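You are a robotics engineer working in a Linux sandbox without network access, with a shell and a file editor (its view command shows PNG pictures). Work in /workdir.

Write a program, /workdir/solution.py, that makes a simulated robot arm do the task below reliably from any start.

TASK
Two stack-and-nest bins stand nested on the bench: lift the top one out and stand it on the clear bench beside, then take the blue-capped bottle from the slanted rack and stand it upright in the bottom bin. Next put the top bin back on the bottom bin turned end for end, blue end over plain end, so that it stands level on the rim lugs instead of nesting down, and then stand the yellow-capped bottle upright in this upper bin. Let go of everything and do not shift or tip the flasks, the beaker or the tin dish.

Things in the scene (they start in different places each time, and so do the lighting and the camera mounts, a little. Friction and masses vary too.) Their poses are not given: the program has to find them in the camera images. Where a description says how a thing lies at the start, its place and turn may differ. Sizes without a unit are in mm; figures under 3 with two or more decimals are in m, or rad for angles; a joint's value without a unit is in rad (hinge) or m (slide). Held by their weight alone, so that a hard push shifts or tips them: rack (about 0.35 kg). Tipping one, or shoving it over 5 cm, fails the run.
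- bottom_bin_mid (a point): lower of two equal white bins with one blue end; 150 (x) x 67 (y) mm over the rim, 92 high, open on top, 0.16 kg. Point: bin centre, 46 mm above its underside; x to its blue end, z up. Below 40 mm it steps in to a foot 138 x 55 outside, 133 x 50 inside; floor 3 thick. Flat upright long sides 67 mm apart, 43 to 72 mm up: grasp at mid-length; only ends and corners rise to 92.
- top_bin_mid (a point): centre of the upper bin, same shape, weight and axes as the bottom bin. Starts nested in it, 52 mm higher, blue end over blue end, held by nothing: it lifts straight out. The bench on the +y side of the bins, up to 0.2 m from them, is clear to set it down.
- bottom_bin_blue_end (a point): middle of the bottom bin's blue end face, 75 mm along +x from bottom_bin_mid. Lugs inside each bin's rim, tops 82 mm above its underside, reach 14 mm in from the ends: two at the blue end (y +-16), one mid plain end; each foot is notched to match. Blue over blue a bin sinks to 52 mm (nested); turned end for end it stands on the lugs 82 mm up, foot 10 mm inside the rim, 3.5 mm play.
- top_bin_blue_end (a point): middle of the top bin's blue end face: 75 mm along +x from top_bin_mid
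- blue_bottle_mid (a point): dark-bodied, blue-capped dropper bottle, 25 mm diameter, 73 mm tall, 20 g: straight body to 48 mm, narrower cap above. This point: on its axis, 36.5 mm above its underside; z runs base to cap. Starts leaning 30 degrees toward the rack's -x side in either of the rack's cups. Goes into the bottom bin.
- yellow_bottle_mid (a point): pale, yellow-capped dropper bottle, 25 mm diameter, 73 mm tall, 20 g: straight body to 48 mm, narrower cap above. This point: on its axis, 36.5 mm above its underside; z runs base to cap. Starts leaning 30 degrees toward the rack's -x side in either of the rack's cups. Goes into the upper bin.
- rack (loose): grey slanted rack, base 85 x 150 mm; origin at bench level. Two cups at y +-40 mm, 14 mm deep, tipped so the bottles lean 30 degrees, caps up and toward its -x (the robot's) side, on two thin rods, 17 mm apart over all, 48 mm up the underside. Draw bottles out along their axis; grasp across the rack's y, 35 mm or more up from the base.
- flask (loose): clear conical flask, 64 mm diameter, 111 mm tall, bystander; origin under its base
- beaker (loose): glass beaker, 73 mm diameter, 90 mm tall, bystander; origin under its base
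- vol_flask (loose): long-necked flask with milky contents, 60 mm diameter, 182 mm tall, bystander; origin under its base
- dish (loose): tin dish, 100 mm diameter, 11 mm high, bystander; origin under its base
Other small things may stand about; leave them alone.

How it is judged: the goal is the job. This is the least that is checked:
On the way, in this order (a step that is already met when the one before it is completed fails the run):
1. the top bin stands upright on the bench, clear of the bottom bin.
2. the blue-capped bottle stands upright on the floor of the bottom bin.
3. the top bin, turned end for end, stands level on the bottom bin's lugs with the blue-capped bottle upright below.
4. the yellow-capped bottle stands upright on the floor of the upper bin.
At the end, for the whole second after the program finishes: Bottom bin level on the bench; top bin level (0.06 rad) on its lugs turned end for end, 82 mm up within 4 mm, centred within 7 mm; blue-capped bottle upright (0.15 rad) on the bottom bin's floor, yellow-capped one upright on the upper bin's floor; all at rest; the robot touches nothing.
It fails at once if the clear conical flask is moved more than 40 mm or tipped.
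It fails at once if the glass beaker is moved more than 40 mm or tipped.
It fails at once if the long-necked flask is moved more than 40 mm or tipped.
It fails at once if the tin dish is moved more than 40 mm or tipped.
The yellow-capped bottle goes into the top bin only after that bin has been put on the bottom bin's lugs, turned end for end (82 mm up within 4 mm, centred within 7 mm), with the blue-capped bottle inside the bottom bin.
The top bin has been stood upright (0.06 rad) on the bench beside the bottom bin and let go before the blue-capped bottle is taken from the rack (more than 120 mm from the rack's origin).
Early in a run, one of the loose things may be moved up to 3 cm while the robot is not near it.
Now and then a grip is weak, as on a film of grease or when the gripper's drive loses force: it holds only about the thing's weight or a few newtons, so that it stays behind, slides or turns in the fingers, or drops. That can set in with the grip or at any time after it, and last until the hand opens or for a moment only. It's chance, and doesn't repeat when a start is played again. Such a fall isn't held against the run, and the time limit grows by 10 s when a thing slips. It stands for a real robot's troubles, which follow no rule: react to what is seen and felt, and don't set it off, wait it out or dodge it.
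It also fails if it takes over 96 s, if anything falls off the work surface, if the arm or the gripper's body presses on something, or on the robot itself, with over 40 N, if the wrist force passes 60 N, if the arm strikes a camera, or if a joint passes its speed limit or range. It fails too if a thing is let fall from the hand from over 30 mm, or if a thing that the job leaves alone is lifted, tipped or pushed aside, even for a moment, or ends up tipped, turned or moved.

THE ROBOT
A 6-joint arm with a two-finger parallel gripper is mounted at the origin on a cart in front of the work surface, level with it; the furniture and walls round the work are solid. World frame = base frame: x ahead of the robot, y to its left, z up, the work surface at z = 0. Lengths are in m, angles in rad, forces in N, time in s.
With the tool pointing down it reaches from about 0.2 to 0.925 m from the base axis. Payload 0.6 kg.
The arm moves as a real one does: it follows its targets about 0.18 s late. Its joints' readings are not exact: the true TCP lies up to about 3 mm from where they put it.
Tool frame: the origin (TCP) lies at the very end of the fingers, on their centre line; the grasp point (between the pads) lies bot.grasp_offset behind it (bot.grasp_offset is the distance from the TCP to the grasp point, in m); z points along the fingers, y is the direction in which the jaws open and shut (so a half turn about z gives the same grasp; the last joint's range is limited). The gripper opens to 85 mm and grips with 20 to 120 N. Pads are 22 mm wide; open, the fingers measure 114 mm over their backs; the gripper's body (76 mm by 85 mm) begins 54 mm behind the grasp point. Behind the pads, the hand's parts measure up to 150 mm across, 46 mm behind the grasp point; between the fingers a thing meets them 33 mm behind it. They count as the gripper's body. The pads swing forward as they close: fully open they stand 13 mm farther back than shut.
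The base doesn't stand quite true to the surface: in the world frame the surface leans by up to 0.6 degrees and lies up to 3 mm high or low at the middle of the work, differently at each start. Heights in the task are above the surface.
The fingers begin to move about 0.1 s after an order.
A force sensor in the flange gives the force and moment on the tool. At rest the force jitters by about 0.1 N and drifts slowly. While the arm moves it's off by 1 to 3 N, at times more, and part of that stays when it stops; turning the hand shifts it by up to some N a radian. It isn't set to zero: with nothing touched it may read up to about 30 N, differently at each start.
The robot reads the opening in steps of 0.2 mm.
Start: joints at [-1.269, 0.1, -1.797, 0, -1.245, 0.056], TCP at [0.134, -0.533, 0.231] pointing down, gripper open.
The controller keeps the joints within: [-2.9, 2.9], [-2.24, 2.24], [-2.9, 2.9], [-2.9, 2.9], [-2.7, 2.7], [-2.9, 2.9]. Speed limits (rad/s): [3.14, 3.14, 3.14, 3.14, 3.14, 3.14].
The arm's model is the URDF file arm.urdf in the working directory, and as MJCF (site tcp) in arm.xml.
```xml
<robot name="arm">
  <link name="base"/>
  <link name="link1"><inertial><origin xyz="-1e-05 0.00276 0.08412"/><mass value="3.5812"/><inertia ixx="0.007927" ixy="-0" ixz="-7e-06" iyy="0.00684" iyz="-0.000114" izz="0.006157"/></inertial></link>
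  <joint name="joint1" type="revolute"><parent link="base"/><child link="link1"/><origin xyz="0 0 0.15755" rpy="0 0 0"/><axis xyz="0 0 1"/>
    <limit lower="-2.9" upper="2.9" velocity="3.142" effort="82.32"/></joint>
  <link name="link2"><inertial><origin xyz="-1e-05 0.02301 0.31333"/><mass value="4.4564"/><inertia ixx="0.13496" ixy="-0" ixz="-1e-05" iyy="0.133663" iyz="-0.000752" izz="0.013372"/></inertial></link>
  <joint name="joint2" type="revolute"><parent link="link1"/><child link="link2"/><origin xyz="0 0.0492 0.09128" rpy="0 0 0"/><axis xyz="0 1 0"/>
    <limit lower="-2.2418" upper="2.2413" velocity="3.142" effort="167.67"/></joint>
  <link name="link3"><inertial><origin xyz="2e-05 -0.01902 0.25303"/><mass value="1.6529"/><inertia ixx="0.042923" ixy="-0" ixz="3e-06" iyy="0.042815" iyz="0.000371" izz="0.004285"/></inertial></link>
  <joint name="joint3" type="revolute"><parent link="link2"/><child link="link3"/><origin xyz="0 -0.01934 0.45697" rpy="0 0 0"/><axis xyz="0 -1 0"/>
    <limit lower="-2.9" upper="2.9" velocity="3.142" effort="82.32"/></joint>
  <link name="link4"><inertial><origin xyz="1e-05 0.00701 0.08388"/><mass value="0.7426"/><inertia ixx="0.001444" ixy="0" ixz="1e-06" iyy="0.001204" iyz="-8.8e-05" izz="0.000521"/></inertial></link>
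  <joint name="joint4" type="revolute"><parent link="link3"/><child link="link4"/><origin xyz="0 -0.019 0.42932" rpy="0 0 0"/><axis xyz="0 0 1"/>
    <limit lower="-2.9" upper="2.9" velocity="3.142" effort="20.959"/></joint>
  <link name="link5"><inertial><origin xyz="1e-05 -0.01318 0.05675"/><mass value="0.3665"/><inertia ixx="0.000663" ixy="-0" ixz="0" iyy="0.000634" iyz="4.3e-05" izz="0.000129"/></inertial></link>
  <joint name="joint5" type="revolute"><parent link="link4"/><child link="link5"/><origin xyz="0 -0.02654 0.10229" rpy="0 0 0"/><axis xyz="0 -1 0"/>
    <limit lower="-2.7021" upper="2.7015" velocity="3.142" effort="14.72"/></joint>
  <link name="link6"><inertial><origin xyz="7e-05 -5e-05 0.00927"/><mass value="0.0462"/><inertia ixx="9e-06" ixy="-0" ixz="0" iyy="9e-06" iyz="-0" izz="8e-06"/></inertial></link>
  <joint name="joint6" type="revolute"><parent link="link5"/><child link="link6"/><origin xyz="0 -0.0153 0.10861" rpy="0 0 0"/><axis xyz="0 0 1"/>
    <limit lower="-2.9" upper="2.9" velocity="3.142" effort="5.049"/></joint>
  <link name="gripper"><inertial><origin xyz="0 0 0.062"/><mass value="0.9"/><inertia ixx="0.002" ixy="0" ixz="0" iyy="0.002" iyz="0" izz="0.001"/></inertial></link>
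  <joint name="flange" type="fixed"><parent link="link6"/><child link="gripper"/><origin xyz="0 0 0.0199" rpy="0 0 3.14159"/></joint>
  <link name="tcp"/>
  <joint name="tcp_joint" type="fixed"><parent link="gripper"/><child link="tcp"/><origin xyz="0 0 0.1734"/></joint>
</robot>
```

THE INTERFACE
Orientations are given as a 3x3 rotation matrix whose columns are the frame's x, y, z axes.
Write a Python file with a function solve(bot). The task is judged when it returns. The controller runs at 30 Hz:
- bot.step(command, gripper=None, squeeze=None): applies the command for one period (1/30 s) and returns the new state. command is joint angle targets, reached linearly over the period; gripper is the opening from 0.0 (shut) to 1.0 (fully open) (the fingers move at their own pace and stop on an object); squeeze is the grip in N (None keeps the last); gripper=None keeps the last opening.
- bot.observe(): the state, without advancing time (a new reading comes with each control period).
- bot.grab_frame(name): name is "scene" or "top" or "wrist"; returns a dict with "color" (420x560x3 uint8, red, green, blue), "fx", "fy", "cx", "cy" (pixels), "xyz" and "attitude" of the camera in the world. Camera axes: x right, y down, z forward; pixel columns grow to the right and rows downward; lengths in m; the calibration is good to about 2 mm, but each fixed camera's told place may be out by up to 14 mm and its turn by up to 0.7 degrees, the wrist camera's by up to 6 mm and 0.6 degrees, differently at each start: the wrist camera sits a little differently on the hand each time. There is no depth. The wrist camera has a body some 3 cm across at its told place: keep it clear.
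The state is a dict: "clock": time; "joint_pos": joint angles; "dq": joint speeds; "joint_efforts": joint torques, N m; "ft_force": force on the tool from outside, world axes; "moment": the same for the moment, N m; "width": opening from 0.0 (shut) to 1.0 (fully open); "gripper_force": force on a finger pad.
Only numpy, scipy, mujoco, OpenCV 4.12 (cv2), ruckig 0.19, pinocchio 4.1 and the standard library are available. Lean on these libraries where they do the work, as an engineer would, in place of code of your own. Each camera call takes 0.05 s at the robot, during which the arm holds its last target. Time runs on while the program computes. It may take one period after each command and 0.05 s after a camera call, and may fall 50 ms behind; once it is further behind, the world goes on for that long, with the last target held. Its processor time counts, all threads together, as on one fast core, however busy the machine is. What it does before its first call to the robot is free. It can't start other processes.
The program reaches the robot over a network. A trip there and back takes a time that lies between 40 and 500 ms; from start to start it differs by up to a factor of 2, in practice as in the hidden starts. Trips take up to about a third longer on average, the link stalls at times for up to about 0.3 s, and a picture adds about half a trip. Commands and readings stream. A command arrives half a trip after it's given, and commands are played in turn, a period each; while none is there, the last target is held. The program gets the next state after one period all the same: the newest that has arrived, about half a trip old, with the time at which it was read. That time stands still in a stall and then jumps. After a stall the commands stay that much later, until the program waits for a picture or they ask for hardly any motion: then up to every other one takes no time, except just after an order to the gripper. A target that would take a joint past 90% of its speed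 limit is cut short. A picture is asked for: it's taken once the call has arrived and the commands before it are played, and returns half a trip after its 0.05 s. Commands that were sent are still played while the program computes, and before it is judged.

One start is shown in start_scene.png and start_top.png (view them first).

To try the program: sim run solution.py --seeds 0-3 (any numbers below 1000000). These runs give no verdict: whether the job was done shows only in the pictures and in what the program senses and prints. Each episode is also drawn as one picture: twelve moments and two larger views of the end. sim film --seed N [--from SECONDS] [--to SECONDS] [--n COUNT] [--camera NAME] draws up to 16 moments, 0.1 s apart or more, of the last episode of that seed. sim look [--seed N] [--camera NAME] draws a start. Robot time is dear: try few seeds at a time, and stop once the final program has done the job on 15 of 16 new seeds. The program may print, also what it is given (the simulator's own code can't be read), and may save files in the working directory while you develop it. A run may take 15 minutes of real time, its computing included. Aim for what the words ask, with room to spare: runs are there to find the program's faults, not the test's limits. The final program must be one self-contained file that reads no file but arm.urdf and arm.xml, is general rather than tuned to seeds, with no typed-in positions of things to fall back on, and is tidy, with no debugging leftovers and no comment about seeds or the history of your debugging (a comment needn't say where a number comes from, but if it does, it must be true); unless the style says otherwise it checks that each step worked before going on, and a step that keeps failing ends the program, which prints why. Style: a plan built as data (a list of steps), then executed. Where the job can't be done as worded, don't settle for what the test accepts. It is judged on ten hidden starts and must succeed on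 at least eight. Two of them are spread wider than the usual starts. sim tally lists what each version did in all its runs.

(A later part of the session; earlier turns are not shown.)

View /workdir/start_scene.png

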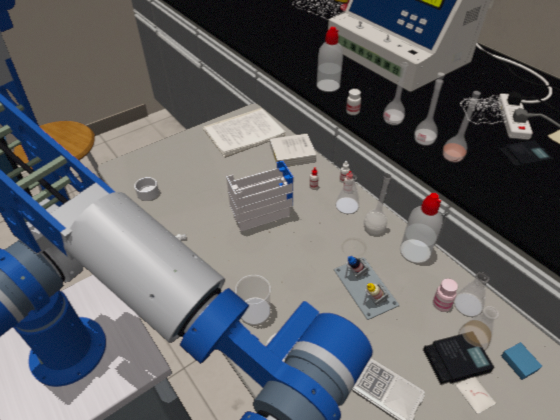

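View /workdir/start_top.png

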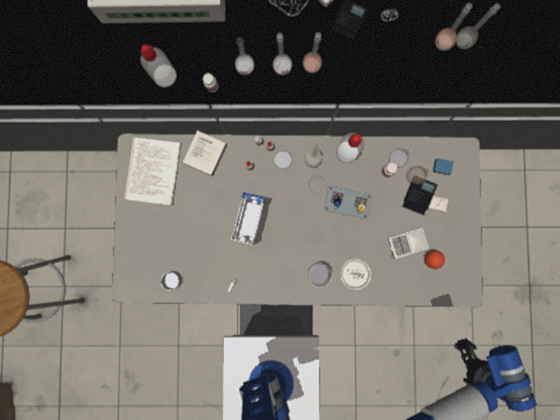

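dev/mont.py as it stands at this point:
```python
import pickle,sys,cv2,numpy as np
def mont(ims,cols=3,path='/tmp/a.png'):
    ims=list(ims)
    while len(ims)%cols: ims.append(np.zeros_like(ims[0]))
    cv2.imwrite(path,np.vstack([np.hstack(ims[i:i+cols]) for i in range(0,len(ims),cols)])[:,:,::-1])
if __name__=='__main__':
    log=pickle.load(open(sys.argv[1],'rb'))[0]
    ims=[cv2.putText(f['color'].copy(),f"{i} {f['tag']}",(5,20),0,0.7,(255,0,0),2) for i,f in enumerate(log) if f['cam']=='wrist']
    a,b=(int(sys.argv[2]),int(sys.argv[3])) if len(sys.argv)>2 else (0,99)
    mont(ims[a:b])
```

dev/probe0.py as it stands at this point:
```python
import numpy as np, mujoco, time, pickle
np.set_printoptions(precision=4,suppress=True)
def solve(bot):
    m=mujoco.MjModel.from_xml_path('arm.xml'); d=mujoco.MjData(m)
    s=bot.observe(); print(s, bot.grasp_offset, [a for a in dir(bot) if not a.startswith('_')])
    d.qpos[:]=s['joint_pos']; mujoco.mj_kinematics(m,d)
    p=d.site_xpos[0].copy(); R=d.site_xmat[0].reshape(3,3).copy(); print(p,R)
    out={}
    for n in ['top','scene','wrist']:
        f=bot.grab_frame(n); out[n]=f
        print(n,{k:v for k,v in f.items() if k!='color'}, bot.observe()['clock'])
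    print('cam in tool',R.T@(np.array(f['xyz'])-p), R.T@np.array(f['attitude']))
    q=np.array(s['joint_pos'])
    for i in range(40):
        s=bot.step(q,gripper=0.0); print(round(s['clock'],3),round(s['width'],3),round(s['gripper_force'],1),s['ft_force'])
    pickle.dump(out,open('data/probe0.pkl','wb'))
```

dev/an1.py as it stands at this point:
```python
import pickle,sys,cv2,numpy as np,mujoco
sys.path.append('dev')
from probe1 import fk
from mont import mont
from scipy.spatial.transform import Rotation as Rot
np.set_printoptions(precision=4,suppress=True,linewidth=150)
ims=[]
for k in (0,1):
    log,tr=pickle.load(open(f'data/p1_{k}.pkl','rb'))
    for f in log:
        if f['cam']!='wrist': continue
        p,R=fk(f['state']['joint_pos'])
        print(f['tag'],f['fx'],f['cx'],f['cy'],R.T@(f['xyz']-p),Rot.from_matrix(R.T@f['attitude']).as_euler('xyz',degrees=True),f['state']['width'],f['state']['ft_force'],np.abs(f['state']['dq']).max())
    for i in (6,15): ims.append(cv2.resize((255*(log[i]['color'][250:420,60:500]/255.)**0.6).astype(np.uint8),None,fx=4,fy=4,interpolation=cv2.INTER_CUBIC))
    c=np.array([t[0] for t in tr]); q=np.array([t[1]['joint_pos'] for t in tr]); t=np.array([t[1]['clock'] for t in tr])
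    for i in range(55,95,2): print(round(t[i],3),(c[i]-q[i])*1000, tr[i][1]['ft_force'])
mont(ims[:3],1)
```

```bash
cd /workdir; cat > solution.py <<'E'
"""Unnest two bins, stand a bottle in each and stack them end for end."""
from dataclasses import dataclass

import cv2
import mujoco
import numpy as np
import ruckig
from scipy.ndimage import maximum_filter1d, uniform_filter1d
from scipy.optimize import least_squares
from scipy.spatial.transform import Rotation

cv2.setNumThreads(1)

MM = 1e-3
DEG = np.pi / 180
PERIOD = 1 / 30
UP = np.array([0.0, 0.0, 1.0])

# Bins: origin in the middle of the underside, x to the blue end.
BIN_LENGTH, BIN_WIDTH, BIN_HEIGHT = 150 * MM, 67 * MM, 92 * MM
BIN_FLOOR = 3 * MM
NESTED, STACKED = 52 * MM, 82 * MM
BIN_GRIP = 33 * MM          # TCP above the underside: the pads then cover the flat sides
PARK_OFFSET = 0.15          # along +y from the bottom bin

# Bottles: origin in the middle of the base, z to the cap.
BOTTLE_RADIUS = 12.5 * MM
CAP_PROFILE = ((48.7, 8.95), (57.7, 8.15), (71.5, 2.1), (73.0, 1.0))   # height, radius in mm
CAP_MID = 57 * MM
BOTTLE_GRIP = 25 * MM       # TCP above the base
RACK_LEAN, RACK_SEAT, CUP_SPACING = 30 * DEG, 21 * MM, 80 * MM

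# Arm and gripper.
STROKE = 85.4 * MM
BOTTLE_OPENING = 46 * MM
JOINT_RANGE = np.array([2.9, 2.24, 2.9, 2.9, 2.7, 2.9]) - 0.03
JOINT_SPEED = 2.4
TRAVEL_HEIGHT = 0.21
ATTEMPTS = 4


class Setback(Exception):
    """A step went wrong in a way that another attempt may put right."""


class Unreachable(Setback):
    """The arm cannot follow a path."""


# ---------------------------------------------------------------- geometry

def pose(xyz=(0, 0, 0), yaw=0.0, pitch=0.0, roll=0.0):
    m = np.eye(4)
    m[:3, :3] = Rotation.from_euler("ZYX", (yaw, pitch, roll)).as_matrix()
    m[:3, 3] = xyz
    return m


def frame_of(xyz, attitude):
    m = np.eye(4)
    m[:3, :3], m[:3, 3] = attitude, xyz
    return m


def twist(x):
    """The pose of a shift and a rotation vector."""
    return frame_of(x[:3], cv2.Rodrigues(np.asarray(x[3:], float))[0])


def untwist(m):
    return np.r_[m[:3, 3], Rotation.from_matrix(m[:3, :3]).as_rotvec()]


def shift(x=0.0, y=0.0, z=0.0):
    return frame_of((x, y, z), np.eye(3))


def at_height(m, z):
    return shift(z=z - m[2, 3]) @ m


def apply(m, points):
    return np.asarray(points) @ m[:3, :3].T + m[:3, 3]


def wrap(angle):
    return (angle + np.pi) % (2 * np.pi) - np.pi


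def yaw_of(m):
    return np.arctan2(m[1, 0], m[0, 0])


def lean_of(m):
    return np.arccos(np.clip(m[2, 2], -1, 1))


def azimuth(m):
    return np.arctan2(m[1, 3], m[0, 3])


def wrist_turn(m):
    """A hand's yaw from the direction in which the arm reaches out to it."""
    return wrap(yaw_of(m) - azimuth(m))


def unit(v):
    return v / np.maximum(np.linalg.norm(v, axis=-1, keepdims=True), 1e-12)


inv = np.linalg.inv
HALF_TURN = pose(yaw=np.pi)


# ------------------------------------------------------------------ motion

@dataclass
class Leg:
    """A straight move of the hand; the next one begins `blend` before its end."""
    goal: np.ndarray
    speed: float = 0.7
    blend: float = 0.0
    accel: float = 2.0


class Arm:
    """Moves the hand frame: at the TCP, x to the camera, z back along the fingers."""

    def __init__(self, bot):
        self.bot = bot
        self.model = mujoco.MjModel.from_xml_path("arm.xml")
        self.data = mujoco.MjData(self.model)
        self.state = bot.observe()
        self.target = np.array(self.state["joint_pos"])
        self.opening, self.squeeze = STROKE, 20.0

    def fk(self, q):
        self.data.qpos[:] = q
        mujoco.mj_kinematics(self.model, self.data)
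        return frame_of(self.data.site_xpos[0], self.data.site_xmat[0].reshape(3, 3) * (1, -1, -1))

    def ik(self, goal, q):
        q, jac = q.copy(), np.zeros((6, 6))
        for _ in range(40):
            now = self.fk(q)
            turn = cv2.Rodrigues(goal[:3, :3] @ now[:3, :3].T)[0].ravel()
            error = np.r_[goal[:3, 3] - now[:3, 3], turn]
            if np.abs(error).max() < 5e-5:
                break
            mujoco.mj_comPos(self.model, self.data)
            mujoco.mj_jacSite(self.model, self.data, jac[:3], jac[3:], 0)
            dq = np.linalg.solve(jac.T @ jac + 1e-4 * np.eye(6), jac.T @ error)
            q += dq * min(1.0, 0.3 / np.abs(dq).max())
        if np.abs(error).max() > 2e-3 or (np.abs(q) > JOINT_RANGE).any():
            raise Unreachable("the arm cannot reach there")
        return q

    @property
    def hand(self):
        return self.fk(self.target)

    @property
    def width(self):
        return self.state["width"] * STROKE

    @staticmethod
    def progress(speed, accel):
        """A jerk-limited run from 0 to 1, one value a period."""
        spec, run = ruckig.InputParameter(1), ruckig.Trajectory(1)
        spec.current_position, spec.target_position = [0.0], [1.0]
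        spec.max_velocity, spec.max_acceleration, spec.max_jerk = [speed], [accel], [10 * accel]
        ruckig.Ruckig(1).calculate(spec, run)
        times = np.arange(1, np.ceil(run.duration / PERIOD) + 1) * PERIOD
        return np.array([run.at_time(min(t, run.duration))[0][0] for t in times])

    def plan(self, legs, q=None):
        """Joint targets, one a period, that take the hand along the legs."""
        def coordinates(m):
            _, pitch, roll = Rotation.from_matrix(m[:3, :3]).as_euler("ZYX")
            return np.r_[m[:3, 3], azimuth(m) + wrist_turn(m), pitch, roll]

        q = self.target if q is None else q
        start = here = coordinates(self.fk(q))
        parts, begin, end = [], 0, 1
        for leg in legs:
            step = coordinates(leg.goal) - here
            here = here + step
            length, angle = np.linalg.norm(step[:3]) + 1e-5, np.linalg.norm(step[3:]) + 1e-5
            s = self.progress(min(leg.speed / length, JOINT_SPEED / angle),
                              min(leg.accel / length, 4 * leg.accel / angle))
            begin = max(begin, end - len(s))
            parts.append((begin, s, step))
            end = begin + len(s)
            begin += 1 + int(np.argmax((1 - s) * length <= leg.blend + 1e-9))
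        route = start + sum(np.outer(np.r_[np.zeros(b), s, np.ones(end - b - len(s))], step)
                            for b, s, step in parts)
        path = [q]
        for xyz, attitude in zip(route[:, :3], Rotation.from_euler("ZYX", route[:, 3:]).as_matrix()):
            path.append(self.ik(frame_of(xyz, attitude), path[-1]))
        return self.within_speed(np.array(path))

    @staticmethod
    def within_speed(path):
        """Slow a path down where a joint would run too fast."""
        stretch = np.maximum(1.0, np.abs(np.diff(path, axis=0)).max(1) / (JOINT_SPEED * PERIOD))
        times = np.r_[0, np.cumsum(uniform_filter1d(maximum_filter1d(stretch, 5), 5))]
        ticks = np.arange(1, np.ceil(times[-1] - 1e-6) + 1)
        return np.column_stack([np.interp(ticks, times, joint) for joint in path.T])

    def step(self, q):
        self.target = q
        self.state = self.bot.step(q, gripper=self.opening / STROKE, squeeze=self.squeeze)

    def follow(self, path, stop=None):
        """Play a path; False if `stop` cut it short."""
        for q in path:
            self.step(q)
            if stop and stop():
                return False
        return True

    def move(self, *legs, stop=None):
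        return self.follow(self.plan(legs), stop)

    def settle(self, tolerance=0.004, stop=None):
        for _ in range(40):
            self.step(self.target)
            if stop and stop():
                return False
            if (np.abs(self.state["joint_pos"] - self.target).max() < tolerance
                    and np.abs(self.state["dq"]).max() < 15 * tolerance):
                break
        return True

    def force(self, readings=3):
        """The mean force while the arm stands."""
        total = np.zeros(3)
        for _ in range(readings):
            self.step(self.target)
            total += self.state["ft_force"]
        return total / readings

    def feel(self, legs, limit, stop=None):
        """Move until the force changes by `limit`; True if it did, and the hand then stays there."""
        path, zero = self.plan(legs), self.force()
        loads, touched = [0.0], []

        def watch():
            loads.append(np.linalg.norm(self.state["ft_force"] - zero))
            if min(loads[-2:]) > limit or loads[-1] > 2 * limit:
                touched.append(np.array(self.state["joint_pos"]))
            return bool(touched) or bool(stop and stop())

        if self.follow(path, watch):
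            self.settle(0.002, watch)
        if touched:
            self.step(touched[0])
        return bool(touched)

    def open(self, opening):
        self.opening = opening
        for _ in range(45):
            self.step(self.target)
            if self.width > opening - 4 * MM:
                return

    def close(self, squeeze):
        """Shut the fingers; the width at which they stop."""
        self.opening, self.squeeze = 0.0, squeeze
        seen = [(self.state["clock"], self.width)]
        for _ in range(60):
            self.step(self.target)
            if self.state["clock"] > seen[-1][0]:
                seen.append((self.state["clock"], self.width))
            moved = seen[0][1] - self.width > 2 * MM
            if moved and len(seen) > 4 and abs(seen[-4][1] - self.width) < 0.5 * MM:
                break
        return self.width


# ------------------------------------------------------------------ vision

GREY, BLUE = 0, 1


class View:
    """A picture and the pose of the camera that took it."""

    def __init__(self, frame, camera):
        self.rgb = frame["color"].astype(np.float32)
        self.focal = np.array([frame["fx"], frame["fy"]])
        self.centre = np.array([frame["cx"], frame["cy"]])
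        self.size = np.array(self.rgb.shape[1::-1])
        self.camera = camera
        self.planes = cv2.transform(self.rgb, np.array([[1 / 3, 1 / 3, 1 / 3], [-1, 0, 1]]))

    def pixels(self, in_camera):
        return in_camera[..., :2] / np.maximum(in_camera[..., 2:], 0.01) * self.focal + self.centre

    def project(self, points):
        return self.pixels(apply(inv(self.camera), points))

    def on_level(self, pixel, z):
        """The point at height z that is seen at a pixel."""
        ray = self.camera[:3, :3] @ np.r_[(pixel - self.centre) / self.focal, 1]
        return self.camera[:3, 3] + ray * (z - self.camera[2, 3]) / ray[2]

    def pixel_size(self, point):
        return apply(inv(self.camera), point)[2] / self.focal[0]

    def shows(self, pixels, margin=3):
        return ((pixels > margin) & (pixels < self.size - 1 - margin)).all(-1)

    def mask(self, colour):
        r, g, b = cv2.split(self.rgb)
        if colour == "blue":
            return (r < 0.55 * b) & (g < 0.75 * b) & (b > 45)
        if colour == "yellow":
            return (b < 0.5 * g) & (g > 0.62 * r) & (g < 1.1 * r) & (g > 60)
        return (g < 0.5 * r) & (b < 0.6 * r) & (r > 50)

    def blobs(self, colour, join=1, least=6):
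        """The pixels of each patch of a colour; patches `join` pixels apart count as one."""
        mask = self.mask(colour).astype(np.uint8)
        count, labels, boxes, _ = cv2.connectedComponentsWithStats(
            cv2.dilate(mask, np.ones((join, join), np.uint8)))
        labels *= mask
        found = [np.argwhere(labels[y:y + h, x:x + w] == i)[:, ::-1] + (x, y)
                 for i, (x, y, w, h, area) in enumerate(boxes) if i and area >= least]
        return [blob for blob in found if len(blob) >= least]


def sample(image, pixels, how=cv2.INTER_LINEAR):
    return cv2.remap(image, pixels.astype(np.float32), None, how, borderMode=cv2.BORDER_REPLICATE)


class Edges:
    """Points along a thing's straight edges, from (start, end, brighter side, plane, count) in mm."""

    def __init__(self, lines):
        rows = [np.r_[p * MM, unit(np.subtract(b, a)), side, plane]
                for a, b, side, plane, count in lines for p in np.linspace(a, b, count)]
        rows = np.array(rows)
        self.points, self.along, self.side = rows[:, :3], rows[:, 3:6], rows[:, 6:9]
        self.plane = rows[:, 9].astype(int)

    def scores(self, view, poses, blur):
        """For each pose, the share of the edges across which the picture brightens."""
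        in_camera = (inv(view.camera) @ poses).astype(np.float32)
        reach = max(1.25 * MM, 1.5 * blur * np.median(in_camera[:, 2, 3]) / view.focal[0])
        planes = cv2.GaussianBlur(view.planes, (0, 0), blur)
        values = []
        for offset in (1.25 * MM, -reach):
            points = (self.points + offset * self.side).astype(np.float32)
            moved = points @ in_camera[:, :3, :3].transpose(0, 2, 1) + in_camera[:, None, :3, 3]
            values.append(sample(planes, view.pixels(moved))[:, np.arange(len(points)), self.plane])
        return np.clip((values[0] - values[1]) / 25, -0.3, 1).mean(1)

    def measure(self, view, m, reach):
        """Offsets in pixels to the nearest edges, whether there is one, and d offset / d twist."""
        to_camera = inv(view.camera) @ m
        points = apply(to_camera, self.points)
        pixels = view.pixels(points)
        along = unit(view.pixels(apply(to_camera, self.points + 1e-4 * self.along)) - pixels)
        normal = along[:, ::-1] * (1, -1)
        side = view.pixels(apply(to_camera, self.points + 1e-4 * self.side)) - pixels
        normal *= np.sign((normal * side).sum(1))[:, None]

        s = np.arange(-reach - 1.5, reach + 1.6, 0.5)
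        grid = pixels[:, None] + s[:, None] * normal[:, None]
        rows = np.arange(len(pixels))
        profile = sum(sample(view.planes, grid + t * along[:, None], cv2.INTER_CUBIC)
                      for t in (-1.5, 0, 1.5))[rows, :, self.plane] / 3
        rise, s = profile[:, 3:] - profile[:, :-3], (s[3:] + s[:-3])[1:-1] / 2
        left, mid, right = rise[:, :-2], rise[:, 1:-1], rise[:, 2:]
        merit = np.sqrt(np.abs(mid)) * ((mid >= left) & (mid >= right) & (mid > 6))
        best = (merit * np.exp(-0.5 * (s / reach) ** 2)).argmax(1)
        a, b, c = left[rows, best], mid[rows, best], right[rows, best]
        offset = s[best] + 0.25 * np.clip((a - c) / np.minimum(a - 2 * b + c, -1e-6), -2, 2)
        shown = view.shows(pixels)

        slope = normal * view.focal / points[:, 2:]
        slope = np.c_[slope, -(slope * points[:, :2]).sum(1) / points[:, 2]] @ to_camera[:3, :3]
        return offset, shown & (merit[rows, best] > 0), shown, np.c_[slope, np.cross(self.points, slope)]

    def refine(self, views, m, prior, sigma, reaches):
        """Gauss-Newton on the edge offsets; the pose, and the share of shown edges that agree."""
        stiffness = np.diag(1 / np.square(sigma))
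        for reach in reaches:
            offset, found, shown, jac = map(np.concatenate, zip(*(self.measure(v, m, reach) for v in views)))
            x, drift = np.zeros(6), untwist(inv(prior) @ m)
            for scale in (0.5 * reach, 0.3 * reach, 0.2 * reach):
                weighted = jac.T * (found / (1 + ((offset - jac @ x) / scale) ** 2))
                x = np.linalg.solve(weighted @ jac + stiffness, weighted @ offset - stiffness @ drift)
            m = m @ twist(x)
        agree = found & (np.abs(offset - jac @ x) < 0.9)
        return m, agree.sum() / max(shown.sum(), 0.4 * len(shown))

    def fit(self, views, guess, spread, sigma, draws=700):
        """The best pose within `spread` of a guess, held to it by standard deviations `sigma`."""
        x = np.random.default_rng(0).uniform(-1, 1, (draws, 6)) * spread
        tries = np.tile(np.eye(4), (draws, 1, 1))
        tries[:, :3, :3], tries[:, :3, 3] = Rotation.from_rotvec(x[:, 3:]).as_matrix(), x[:, :3]
        tries = guess @ tries
        starts = [guess, *tries[np.argsort(-self.scores(views[0], tries, 1.5))[:5]]]
        rough = [self.refine(views[:1], m, guess, sigma, (5, 3, 2)) for m in starts]
        return self.refine(views, max(rough, key=lambda r: r[1])[0], guess, sigma, (3, 2, 2))


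def rim_lines():
    """Both edges of the bright top faces of a bin's walls."""
    for x, plane in ((1, BLUE), (-1, GREY)):
        yield (75 * x, -31, 92), (75 * x, 31, 92), (-x, 0, 0), plane, 14
        yield (72.5 * x, -28, 92), (72.5 * x, 28, 92), (x, 0, 0), plane, 12
        for y in (1, -1):
            yield (59 * x, 33.5 * y, 92), (73 * x, 33.5 * y, 92), (0, -y, 0), plane, 4
            yield (59 * x, 31 * y, 92), (70 * x, 31 * y, 92), (0, y, 0), plane, 4
    for y in (1, -1):
        yield (-48, 33.5 * y, 72), (48, 33.5 * y, 72), (0, -y, 0), GREY, 14
        yield (-48, 31 * y, 72), (48, 31 * y, 72), (0, y, 0), GREY, 14


def pad_lines():
    """The outline and the grey flank of each fully open finger, in the hand frame."""
    for y in (1, -1):
        yield (8, 42.25 * y, 12.8), (-5, 42.25 * y, 12.8), (0, 0, -1), GREY, 8
        yield (-9.8, 42.25 * y, 19), (-9.8, 42.25 * y, 35), (-1, 0, 0), GREY, 8
        yield (10.2, 43 * y, 12.8), (10.2, 49 * y, 12.8), (0, 0, -1), GREY, 6
        yield (10.2, 44.8 * y, 16), (10.2, 44.85 * y, 45), (0, y, 0), GREY, 12
        yield (10.2, 50 * y, 30), (10.2, 50 * y, 45), (0, -y, 0), GREY, 8


RIM, PADS = Edges(rim_lines()), Edges(pad_lines())


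def spot_bins(view, height):
    """Rough poses, best first, of upright bins at a height, each hung on a blue patch."""
    spotted = []
    scale = view.pixel_size(view.on_level(view.centre, height + BIN_HEIGHT))
    for blob in view.blobs("blue", join=int(12 * MM / scale) + 2):
        span = np.ptp(blob, axis=0).max() * scale
        anchor = view.on_level(blob.mean(0), height + 0.088)
        if not (0.028 < span < 0.11 and 0.25 < np.hypot(*anchor[:2]) < 0.85):
            continue
        yaw, x, y = (g.ravel() for g in np.meshgrid(
            np.arange(0, 360, 3) * DEG, np.array([-71, -66]) * MM, np.array([-8, -4, 0, 4, 8]) * MM))
        tries = np.tile(np.eye(4), (len(yaw), 1, 1))
        tries[:, :3, :3] = Rotation.from_rotvec(np.outer(yaw, UP)).as_matrix()
        tries[:, :3, 3] = np.r_[anchor[:2], height] + tries[:, :3, 0] * x[:, None] + tries[:, :3, 1] * y[:, None]
        scores = RIM.scores(view, tries, max(0.6, 1.3 * MM / scale))
        spotted.append((scores.max(), tries[scores.argmax()]))
    return [m for _, m in sorted(spotted, key=lambda s: -s[0])]


def fit_bin(view, guess):
    spread = np.r_[np.array([6, 6, 8]) * MM, 0, 0, 3.5 * DEG]
    return RIM.fit([view], guess, spread, np.r_[[0.02] * 3, 1.5 * DEG, 2 * DEG, 0.2])


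ANGLES = np.linspace(0, 2 * np.pi, 24, endpoint=False)
DIRECTIONS = np.c_[np.cos(ANGLES), np.sin(ANGLES)]
CAP = np.concatenate([np.c_[r * DIRECTIONS, np.full(len(ANGLES), h)] for h, r in CAP_PROFILE]) * MM


def cap_of(bottle):
    return apply(bottle, (0, 0, CAP_MID))


def with_cap_at(bottle, point):
    return shift(*(point - cap_of(bottle))) @ bottle


def cap_blob(view, colour, point, within):
    """The cap-sized patch nearest to a point, or None."""
    scale, pixel = view.pixel_size(point), view.project(point)
    blobs = [b for b in view.blobs(colour, join=2)
             if 100 < len(b) * (scale / MM) ** 2 < 600 and np.ptp(b, axis=0).max() * scale < 0.04
             and np.linalg.norm(b.mean(0) - pixel) * scale < within]
    return min(blobs, key=lambda b: np.linalg.norm(b.mean(0) - pixel), default=None)


def fit_bottle(sightings, guess, sigma):
    """Match the cap's outline to (view, patch) pairs; the pose and the misfit in pixels."""
    free = np.flatnonzero(sigma)
    about_cap, back = guess @ shift(z=CAP_MID), shift(z=-CAP_MID)
    targets = []
    for view, blob in sightings:
        extent = blob @ DIRECTIONS.T
        whole = view.shows(blob[extent.argmax(0)], 1)
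        targets.append((view, inv(view.camera), DIRECTIONS[whole].T, extent.max(0)[whole] + 0.3))

    def moved(x):
        full = np.zeros(6)
        full[free] = x * np.take(sigma, free)
        return about_cap @ twist(full) @ back

    def misfit(x):
        m = moved(x)
        return np.concatenate([(view.pixels(apply(to_camera @ m, CAP)) @ directions).max(0) - extent
                               for view, to_camera, directions, extent in targets])

    x = least_squares(lambda x: np.r_[misfit(x), 1.5 * x], np.zeros(len(free)),
                      loss="soft_l1", max_nfev=15).x
    return moved(x), np.abs(misfit(x)).mean()


# --------------------------------------------------------------------- job

class Job:
    """What is known of the scene, and the actions and checks that the plan is made of."""

    def __init__(self, bot):
        self.bot, self.arm = bot, Arm(bot)
        self.told_mount = self.mount = None
        self.bins, self.bottles = {}, {}
        self.rack_yaw = self.bench = 0.0
        self.held_width = None

    def log(self, text):
        print(f"{self.arm.state['clock']:5.1f} s  {text}")

    # ---- looking

    def overhead(self):
        frame = self.bot.grab_frame("top")
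        return View(frame, frame_of(frame["xyz"], frame["attitude"]))

    def look(self):
        self.arm.settle(0.012)
        frame = self.bot.grab_frame("wrist")
        hand = frame_of(frame["xyz"], frame["attitude"]) @ inv(self.told_mount)
        return View(frame, hand @ self.mount)

    def hand_in(self, view):
        return view.camera @ inv(self.mount)

    def travel(self, goal, stop=None):
        """Up, across at a safe height, and down."""
        here = self.arm.hand
        height = max(goal[2, 3], min(here[2, 3], TRAVEL_HEIGHT))
        self.arm.move(Leg(at_height(here, max(height, here[2, 3])), blend=0.03),
                      Leg(at_height(goal, height), blend=0.06), Leg(goal), stop=stop)

    def calibrate(self, view):
        """Find where the wrist camera really sits from the open fingers in its picture."""
        told = self.hand_in(view) @ self.told_mount
        hand, view.camera = self.hand_in(view), self.told_mount
        error, agree = PADS.fit([view], np.eye(4), np.r_[[8 * MM] * 3, 0, 0, 0],
                                np.r_[[5 * MM] * 3, [0.3 * DEG] * 3], draws=2000)
        self.log(f"pads {untwist(error)*1000} agree {agree:.2f}")
        if agree < 0.6:
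            raise Setback("the fingers were not recognised in the wrist picture")
        self.mount = inv(error) @ self.told_mount
        view.camera = hand @ self.mount

    def find_bin(self, view, guess, within=0.05):
        """The pose of the upright bin near a guess."""
        best = fit_bin(view, guess)
        if best[1] < 0.75:
            for rough in spot_bins(view, guess[2, 3])[:3]:
                if np.linalg.norm(rough[:2, 3] - guess[:2, 3]) < within:
                    best = max(best, fit_bin(view, rough), key=lambda f: f[1])
        self.log(f"bin {best[0][:3,3]*1000} {Rotation.from_matrix(best[0][:3,:3]).as_euler('ZYX',degrees=True)} agree {best[1]:.2f}")
        if best[1] < 0.5:
            raise Setback("the bin is not where it should be")
        return best[0]

    def bin_viewpoint(self, m, turn=0.0, above=0.1):
        hand = pose(m[:3, 3] + (BIN_HEIGHT + above) * UP, yaw_of(m) + turn)
        return hand @ shift(x=-0.005)

    # ---- holding

    def lost(self):
        return abs(self.arm.width - self.held_width) > 3 * MM

    def grasp(self, goal, size, squeeze, approach):
        if self.arm.feel(approach + [Leg(goal, 0.12)], 9.0):
            self.arm.move(Leg(self.arm.hand @ shift(z=0.06), 0.15))
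            raise Setback("the fingers met something on the way in")
        self.held_width = self.arm.close(squeeze)
        self.log(f"closed {self.held_width*1000:.1f} force {self.arm.state['gripper_force']:.1f}")
        if abs(self.held_width - size) > 4 * MM:
            raise Setback("the fingers did not close on it")

    def carry(self, *legs):
        if not self.arm.move(*legs, stop=self.lost):
            raise Setback("it slipped from the fingers")

    def set_down(self, goal, opening):
        """Lower what is held until it is felt to stand, and let go; how far above `goal` that was."""
        touched = self.arm.feel([Leg(shift(z=3 * MM) @ goal, 0.12, blend=1 * MM, accel=0.6),
                                 Leg(shift(z=-2.5 * MM) @ goal, 0.01)], 4.0, self.lost)
        gap = self.arm.hand[2, 3] - goal[2, 3]
        self.log(f"set down touched {touched} gap {gap*1000:.1f}")
        self.arm.open(opening)
        return gap

    def bin_in_hand(self, expected):
        view = self.look()
        hand = self.hand_in(view)
        m, agree = RIM.fit([view], hand @ expected, np.r_[5 * MM, 0, 6 * MM, 0, 3 * DEG, 0],
                           np.r_[0.02, 1 * MM, 0.02, 0.3 * DEG, 0.2, 0.3 * DEG])
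        self.log(f"bin in hand {untwist(inv(hand @ expected) @ m)*1000} agree {agree:.2f}")
        return inv(hand) @ m

    def bottle_in_hand(self, colour, expected):
        view = self.look()
        hand = self.hand_in(view)
        blob = cap_blob(view, colour, cap_of(hand @ expected), 0.04)
        if blob is None:
            self.log("no cap in hand")
            return expected
        m, misfit = fit_bottle([(view, blob)], hand @ expected, (3 * MM, 0, 3 * MM, 0, 2 * DEG, 0))
        self.log(f"bottle in hand {untwist(inv(hand @ expected) @ m)*1000} misfit {misfit:.2f}")
        return expected

    # ---- actions and checks

    def survey(self):
        frame = self.bot.grab_frame("wrist")
        self.mount = self.told_mount = inv(self.arm.hand) @ frame_of(frame["xyz"], frame["attitude"])
        view = self.overhead()
        bins = spot_bins(view, NESTED)
        if not bins:
            raise Setback("no bins in the overhead picture")
        self.bins["top"] = bins[0]
        height = RACK_SEAT + CAP_MID * np.cos(RACK_LEAN)
        blue, yellow = ([view.on_level(b.mean(0), height) for b in view.blobs(c) if len(b) < 70]
                        for c in ("blue", "yellow"))
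        pairs = [(abs(np.linalg.norm(b - y) - CUP_SPACING), b, y) for b in blue for y in yellow]
        error, *caps = min(pairs, key=lambda p: p[0], default=(1.0,))
        if error > 0.015:
            raise Setback("no pair of bottles in the overhead picture")
        self.note_rack(*caps)

    def note_rack(self, blue, yellow):
        across = blue - yellow
        self.rack_yaw = np.arctan2(-across[0], across[1])
        if np.cos(self.rack_yaw - np.arctan2(blue[1], blue[0])) < 0:
            self.rack_yaw = wrap(self.rack_yaw + np.pi)
        for colour, cap in (("blue", blue), ("yellow", yellow)):
            self.bottles[colour] = with_cap_at(pose(yaw=self.rack_yaw, pitch=-RACK_LEAN), cap)

    def inspect_bins(self):
        self.arm.opening = STROKE
        self.travel(self.bin_viewpoint(self.bins["top"], above=0.125))
        view = self.look()
        self.calibrate(view)
        self.bins["top"] = self.find_bin(view, self.bins["top"])
        self.bins["bottom"] = shift(z=-NESTED) @ self.bins["top"]
        self.bench = self.bins["bottom"][2, 3]

    def pick_bin(self, turn):
        m = self.bins["top"]
        grip = m @ pose((0, 0, BIN_GRIP), turn)
        self.arm.move(Leg(grip @ shift(z=0.05), 0.4))
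        self.arm.settle(0.012)
        self.grasp(grip, BIN_WIDTH, 25.0, [])
        return inv(self.arm.fk(self.arm.state["joint_pos"])) @ m

    def park_bin(self):
        bottom = self.bins["bottom"]
        place = pose(bottom[:3, 3] + (0, PARK_OFFSET, 0))
        place = place @ pose(yaw=min(np.pi, azimuth(place) + 155 * DEG))
        held = self.pick_bin(0.0)
        clear = bottom[2, 3] + BIN_HEIGHT + 0.012 + BIN_GRIP
        lifted, goal = at_height(self.arm.hand, clear), place @ inv(held)
        self.carry(Leg(lifted, 0.2, blend=4 * MM, accel=1.0),
                   Leg(frame_of(at_height(goal, clear)[:3, 3], lifted[:3, :3]), blend=0.05, accel=1.2),
                   Leg(at_height(goal, clear), accel=1.5),
                   Leg(shift(z=0.02) @ goal, 0.3, accel=1.2))
        held = self.bin_in_hand(held)
        self.set_down(place @ inv(held), STROKE)
        self.bins["top"] = place

    def bin_parked(self):
        top, bottom = self.bins["top"], self.bins["bottom"]
        between = pose((top[:3, 3] + bottom[:3, 3]) / 2 + 0.23 * UP, yaw_of(self.arm.hand) - 0.3)
        self.arm.move(Leg(at_height(self.arm.hand, 0.16), 0.4, blend=0.04), Leg(between @ shift(x=-0.02)))
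        view = self.look()
        self.bins["bottom"] = self.find_bin(view, bottom)
        self.bins["top"] = self.find_bin(view, top)

    def sight_bottle(self, colour, view, within):
        blob = cap_blob(view, colour, cap_of(self.bottles[colour]), within)
        if blob is None:
            raise Setback(f"the {colour} cap is not in sight")
        return view, blob

    def load_bottle(self, colour, name):
        arm = self.arm
        arm.opening = BOTTLE_OPENING
        cap = cap_of(self.bottles[colour])
        self.travel(pose(cap + 0.09 * UP, self.rack_yaw) @ shift(x=-0.02))
        view = self.look()
        first = self.sight_bottle(colour, view, 0.06)
        self.bottles[colour] = with_cap_at(self.bottles[colour], view.on_level(first[1].mean(0), cap[2]))
        if colour == "blue":
            other = self.sight_bottle("yellow", view, 0.06)
            self.note_rack(cap_of(self.bottles[colour]), view.on_level(other[1].mean(0), cap[2]))
        arm.move(Leg(self.bottles[colour] @ shift(z=0.09), 0.4))
        second = self.sight_bottle(colour, self.look(), 0.03)
        bottle, misfit = fit_bottle([first, second], self.bottles[colour], np.r_[[0.01] * 3, 1 * DEG, 1 * DEG, 0])
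        self.log(f"bottle {bottle[:3,3]*1000} {untwist(inv(self.bottles[colour])@bottle)*1000} misfit {misfit:.2f}")
        self.bottles[colour] = bottle
        self.grasp(bottle @ shift(z=BOTTLE_GRIP), 2 * BOTTLE_RADIUS, 20.0,
                   [Leg(bottle @ shift(z=0.078), 0.15, blend=4 * MM)])
        held = inv(arm.fk(arm.state["joint_pos"])) @ bottle

        target = self.bins[name]
        place = min((target @ pose((0, 0, BIN_FLOOR), turn) for turn in (np.pi / 2, -np.pi / 2)),
                    key=lambda m: abs(wrist_turn(m) - wrist_turn(arm.hand)))
        clear = max(0.125, target[2, 3] + BIN_HEIGHT + 0.015) + BOTTLE_GRIP
        drawn, goal = arm.hand @ shift(z=0.035), place @ inv(held)
        self.carry(Leg(drawn, 0.15, blend=0.012, accel=1.0), Leg(at_height(drawn, clear), 0.4, blend=0.04),
                   Leg(at_height(goal, clear), 0.5, blend=0.01, accel=1.2), Leg(shift(z=0.075) @ goal, 0.3))
        held = self.bottle_in_hand(colour, held)
        self.set_down(place @ inv(held), BOTTLE_OPENING)
        self.bottles[colour] = place

    def bottle_loaded(self, colour, name):
        m = self.bins[name]
        turn = wrap(yaw_of(self.arm.hand) - yaw_of(m))
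        goal = self.bin_viewpoint(m, turn, 0.08) @ shift(x=-0.02)
        self.arm.move(Leg(at_height(self.arm.hand, goal[2, 3] - 0.03), 0.3, blend=0.05), Leg(goal))
        view = self.look()
        self.bins[name] = self.find_bin(view, m)
        bottle, misfit = fit_bottle([self.sight_bottle(colour, view, 0.03)], self.bottles[colour],
                                    np.r_[[0.02] * 3, 1 * DEG, 1 * DEG, 0])
        self.log(f"standing {untwist(inv(self.bins[name])@bottle)[:3]*1000} misfit {misfit:.2f}")

    def stack_bin(self):
        arm = self.arm
        arm.opening = STROKE
        place = self.bins["bottom"] @ shift(z=STACKED) @ HALF_TURN
        self.travel(self.bin_viewpoint(self.bins["top"], np.pi))
        self.bins["top"] = self.find_bin(self.look(), self.bins["top"])
        held = self.pick_bin(np.pi)
        goal = place @ inv(held)
        hover = shift(z=0.022) @ goal
        self.carry(Leg(at_height(arm.hand, hover[2, 3]), 0.3, blend=0.01, accel=1.2), Leg(hover, 0.4, accel=1.0))
        held = self.bin_in_hand(held)
        goal = place @ inv(held)
        self.carry(Leg(shift(z=0.016) @ goal, 0.05))
        self.set_down(goal, STROKE)
        self.bins["top"] = place

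    def bin_stacked(self):
        self.travel(self.bin_viewpoint(self.bins["top"], np.pi))
        self.bins["top"] = self.find_bin(self.look(), self.bins["top"])
        self.log(f"stacked {untwist(inv(self.bins['bottom'] @ HALF_TURN) @ self.bins['top'])*1000}")


@dataclass
class Step:
    name: str
    action: object
    check: object = None
    args: tuple = ()


PLAN = [
    Step("survey the bench", Job.survey),
    Step("inspect the nested bins", Job.inspect_bins),
    Step("stand the top bin aside", Job.park_bin, Job.bin_parked),
    Step("stand the blue bottle in the bottom bin", Job.load_bottle, Job.bottle_loaded, ("blue", "bottom")),
    Step("stack the top bin end for end", Job.stack_bin, Job.bin_stacked),
    Step("stand the yellow bottle in the top bin", Job.load_bottle, Job.bottle_loaded, ("yellow", "top")),
]


def solve(bot):
    np.set_printoptions(precision=1, suppress=True)
    job = Job(bot)
    for step in PLAN:
        try:
            step.action(job, *step.args)
            if step.check:
                step.check(job, *step.args)
            job.log(f"done: {step.name}")
        except Setback as why:
            job.log(f"{step.name}: {why}")
            for _ in range(30):
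                job.arm.step(job.arm.target)
            job.look()
            return
E
cat > dev/rec.py <<'E'
import pickle, os, importlib.util, time, sys, traceback, numpy as np
spec=importlib.util.spec_from_file_location('sol','solution.py'); sol=importlib.util.module_from_spec(spec); sys.modules['sol']=sol; spec.loader.exec_module(sol)
class Rec:
    def __init__(s,bot): s.bot=bot; s.log=[]; s.tr=[]; s.grasp_offset=bot.grasp_offset; s.ev=[]
    def observe(s): st=s.bot.observe(); s.ev.append(('o',st)); return st
    def step(s,q,gripper=None,squeeze=None):
        st=s.bot.step(q,gripper=gripper,squeeze=squeeze); s.tr.append((np.array(q),st,gripper)); s.ev.append(('s',st)); return st
    def grab_frame(s,n):
        f=s.bot.grab_frame(n); g=dict(f); g['cam']=n; g['state']=s.bot.observe(); g['tag']='%.1f'%g['state']['clock']; s.log.append(g); s.ev.append(('f',g)); return f
def solve(bot):
    r=Rec(bot)
    try: sol.solve(r)
    except Exception: print(traceback.format_exc())
    finally:
        k=len([x for x in os.listdir('data') if x.startswith('r_')]); print('saved',k)
        pickle.dump((r.log,r.tr,r.ev),open(f'data/r_{k}.pkl','wb'))
E
cat > dev/t1.py <<'E'
import sys,time,pickle; sys.path[:0]=['.','dev']
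from solution import *
from mont import mont
np.set_printoptions(precision=1,suppress=True)
top=pickle.load(open('data/probe0.pkl','rb'))['top']; ims=[]
for i in range(1,13):
    f=dict(top); f['color']=cv2.imread(f'pics/look_{i}.png')[:,:,::-1].copy(); v=View(f,frame_of(f['xyz'],f['attitude']))
    t=time.time(); b=spot_bins(v,NESTED); t=time.time()-t
    print(i,len(b),b[0][:3,3]*1e3,yaw_of(b[0])/DEG,round(t,3),[len(x) for x in v.blobs('yellow')],[len(x) for x in v.blobs('blue')])
    im=cv2.resize(f['color'],None,fx=4,fy=4,interpolation=cv2.INTER_CUBIC)
    for u in v.project(apply(b[0],RIM.points)): cv2.circle(im,tuple((u*4+1.5).round().astype(int)),1,(255,0,0),-1)
    ims.append(im[700:1100,720:1160])
mont(ims,4)
class B: 
    def observe(s): return log[2]['state']
for k in (0,1):
    log=pickle.load(open(f'data/p1_{k}.pkl','rb'))[0]; j=Job(B()); j.mount=j.told_mount=inv(j.arm.hand)@frame_of(log[2]['xyz'],log[2]['attitude'])
    for f in log[2:12]:
        if f['cam']!='wrist' : continue
        j.mount=j.told_mount
        v=View(f,frame_of(f['xyz'],f['attitude'])); t=time.time(); j.calibrate(v); t1=time.time()
        if f['tag']!='start':
            b=spot_bins(v,NESTED); t2=time.time()
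            if b: j.find_bin(v,b[0]); print(f['tag'],t1-t,t2-t1,time.time()-t2)
E
OMP_NUM_THREADS=1 python3 dev/t1.py
```

View /tmp/a.png

```text
1 2 [503.6 142.6  52. ] 27.0 0.047 [16] [77, 27, 1819, 2003, 139]
2 1 [486.7  69.4  52. ] -24.0 0.026 [13] [19, 19, 28, 1762, 2042, 280]
3 2 [487.8  66.3  52. ] 9.0 0.046 [14] [16, 20, 25, 1835, 2038, 220]
4 1 [473.9  84.5  52. ] -33.0 0.019 [14] [31, 18, 14, 1901, 1476, 18]
5 3 [476.1 179.   52. ] -9.000000000000014 0.056 [15] [22, 21, 24, 1565, 592, 36, 395, 100, 11, 16, 67, 32]
6 1 [-148.5 -397.4   52. ] -12.00000000000003 0.02 [9] [13, 13, 18, 7, 1597, 1732, 10, 10, 8]
7 2 [515.3 206.9  52. ] -21.000000000000032 0.036 [16] [19, 19, 29, 738, 808, 10, 868, 7, 9, 111, 6, 88, 10, 32]
8 3 [512.1 125.3  52. ] 3.0 0.056 [14] [6, 7, 26, 27, 26, 1675, 1483, 129]
9 2 [463.8 124.8  52. ] 24.0 0.037 [16] [55, 32, 1806, 1998, 139]
Traceback (most recent call last):
  File "/workdir/dev/t1.py", line 9, in <module>
    print(i,len(b),b[0][:3,3]*1e3,yaw_of(b[0])/DEG,round(t,3),[len(x) for x in v.blobs('yellow')],[len(x) for x in v.blobs('blue')])
                   ~^^^
IndexError: list index out of range
```

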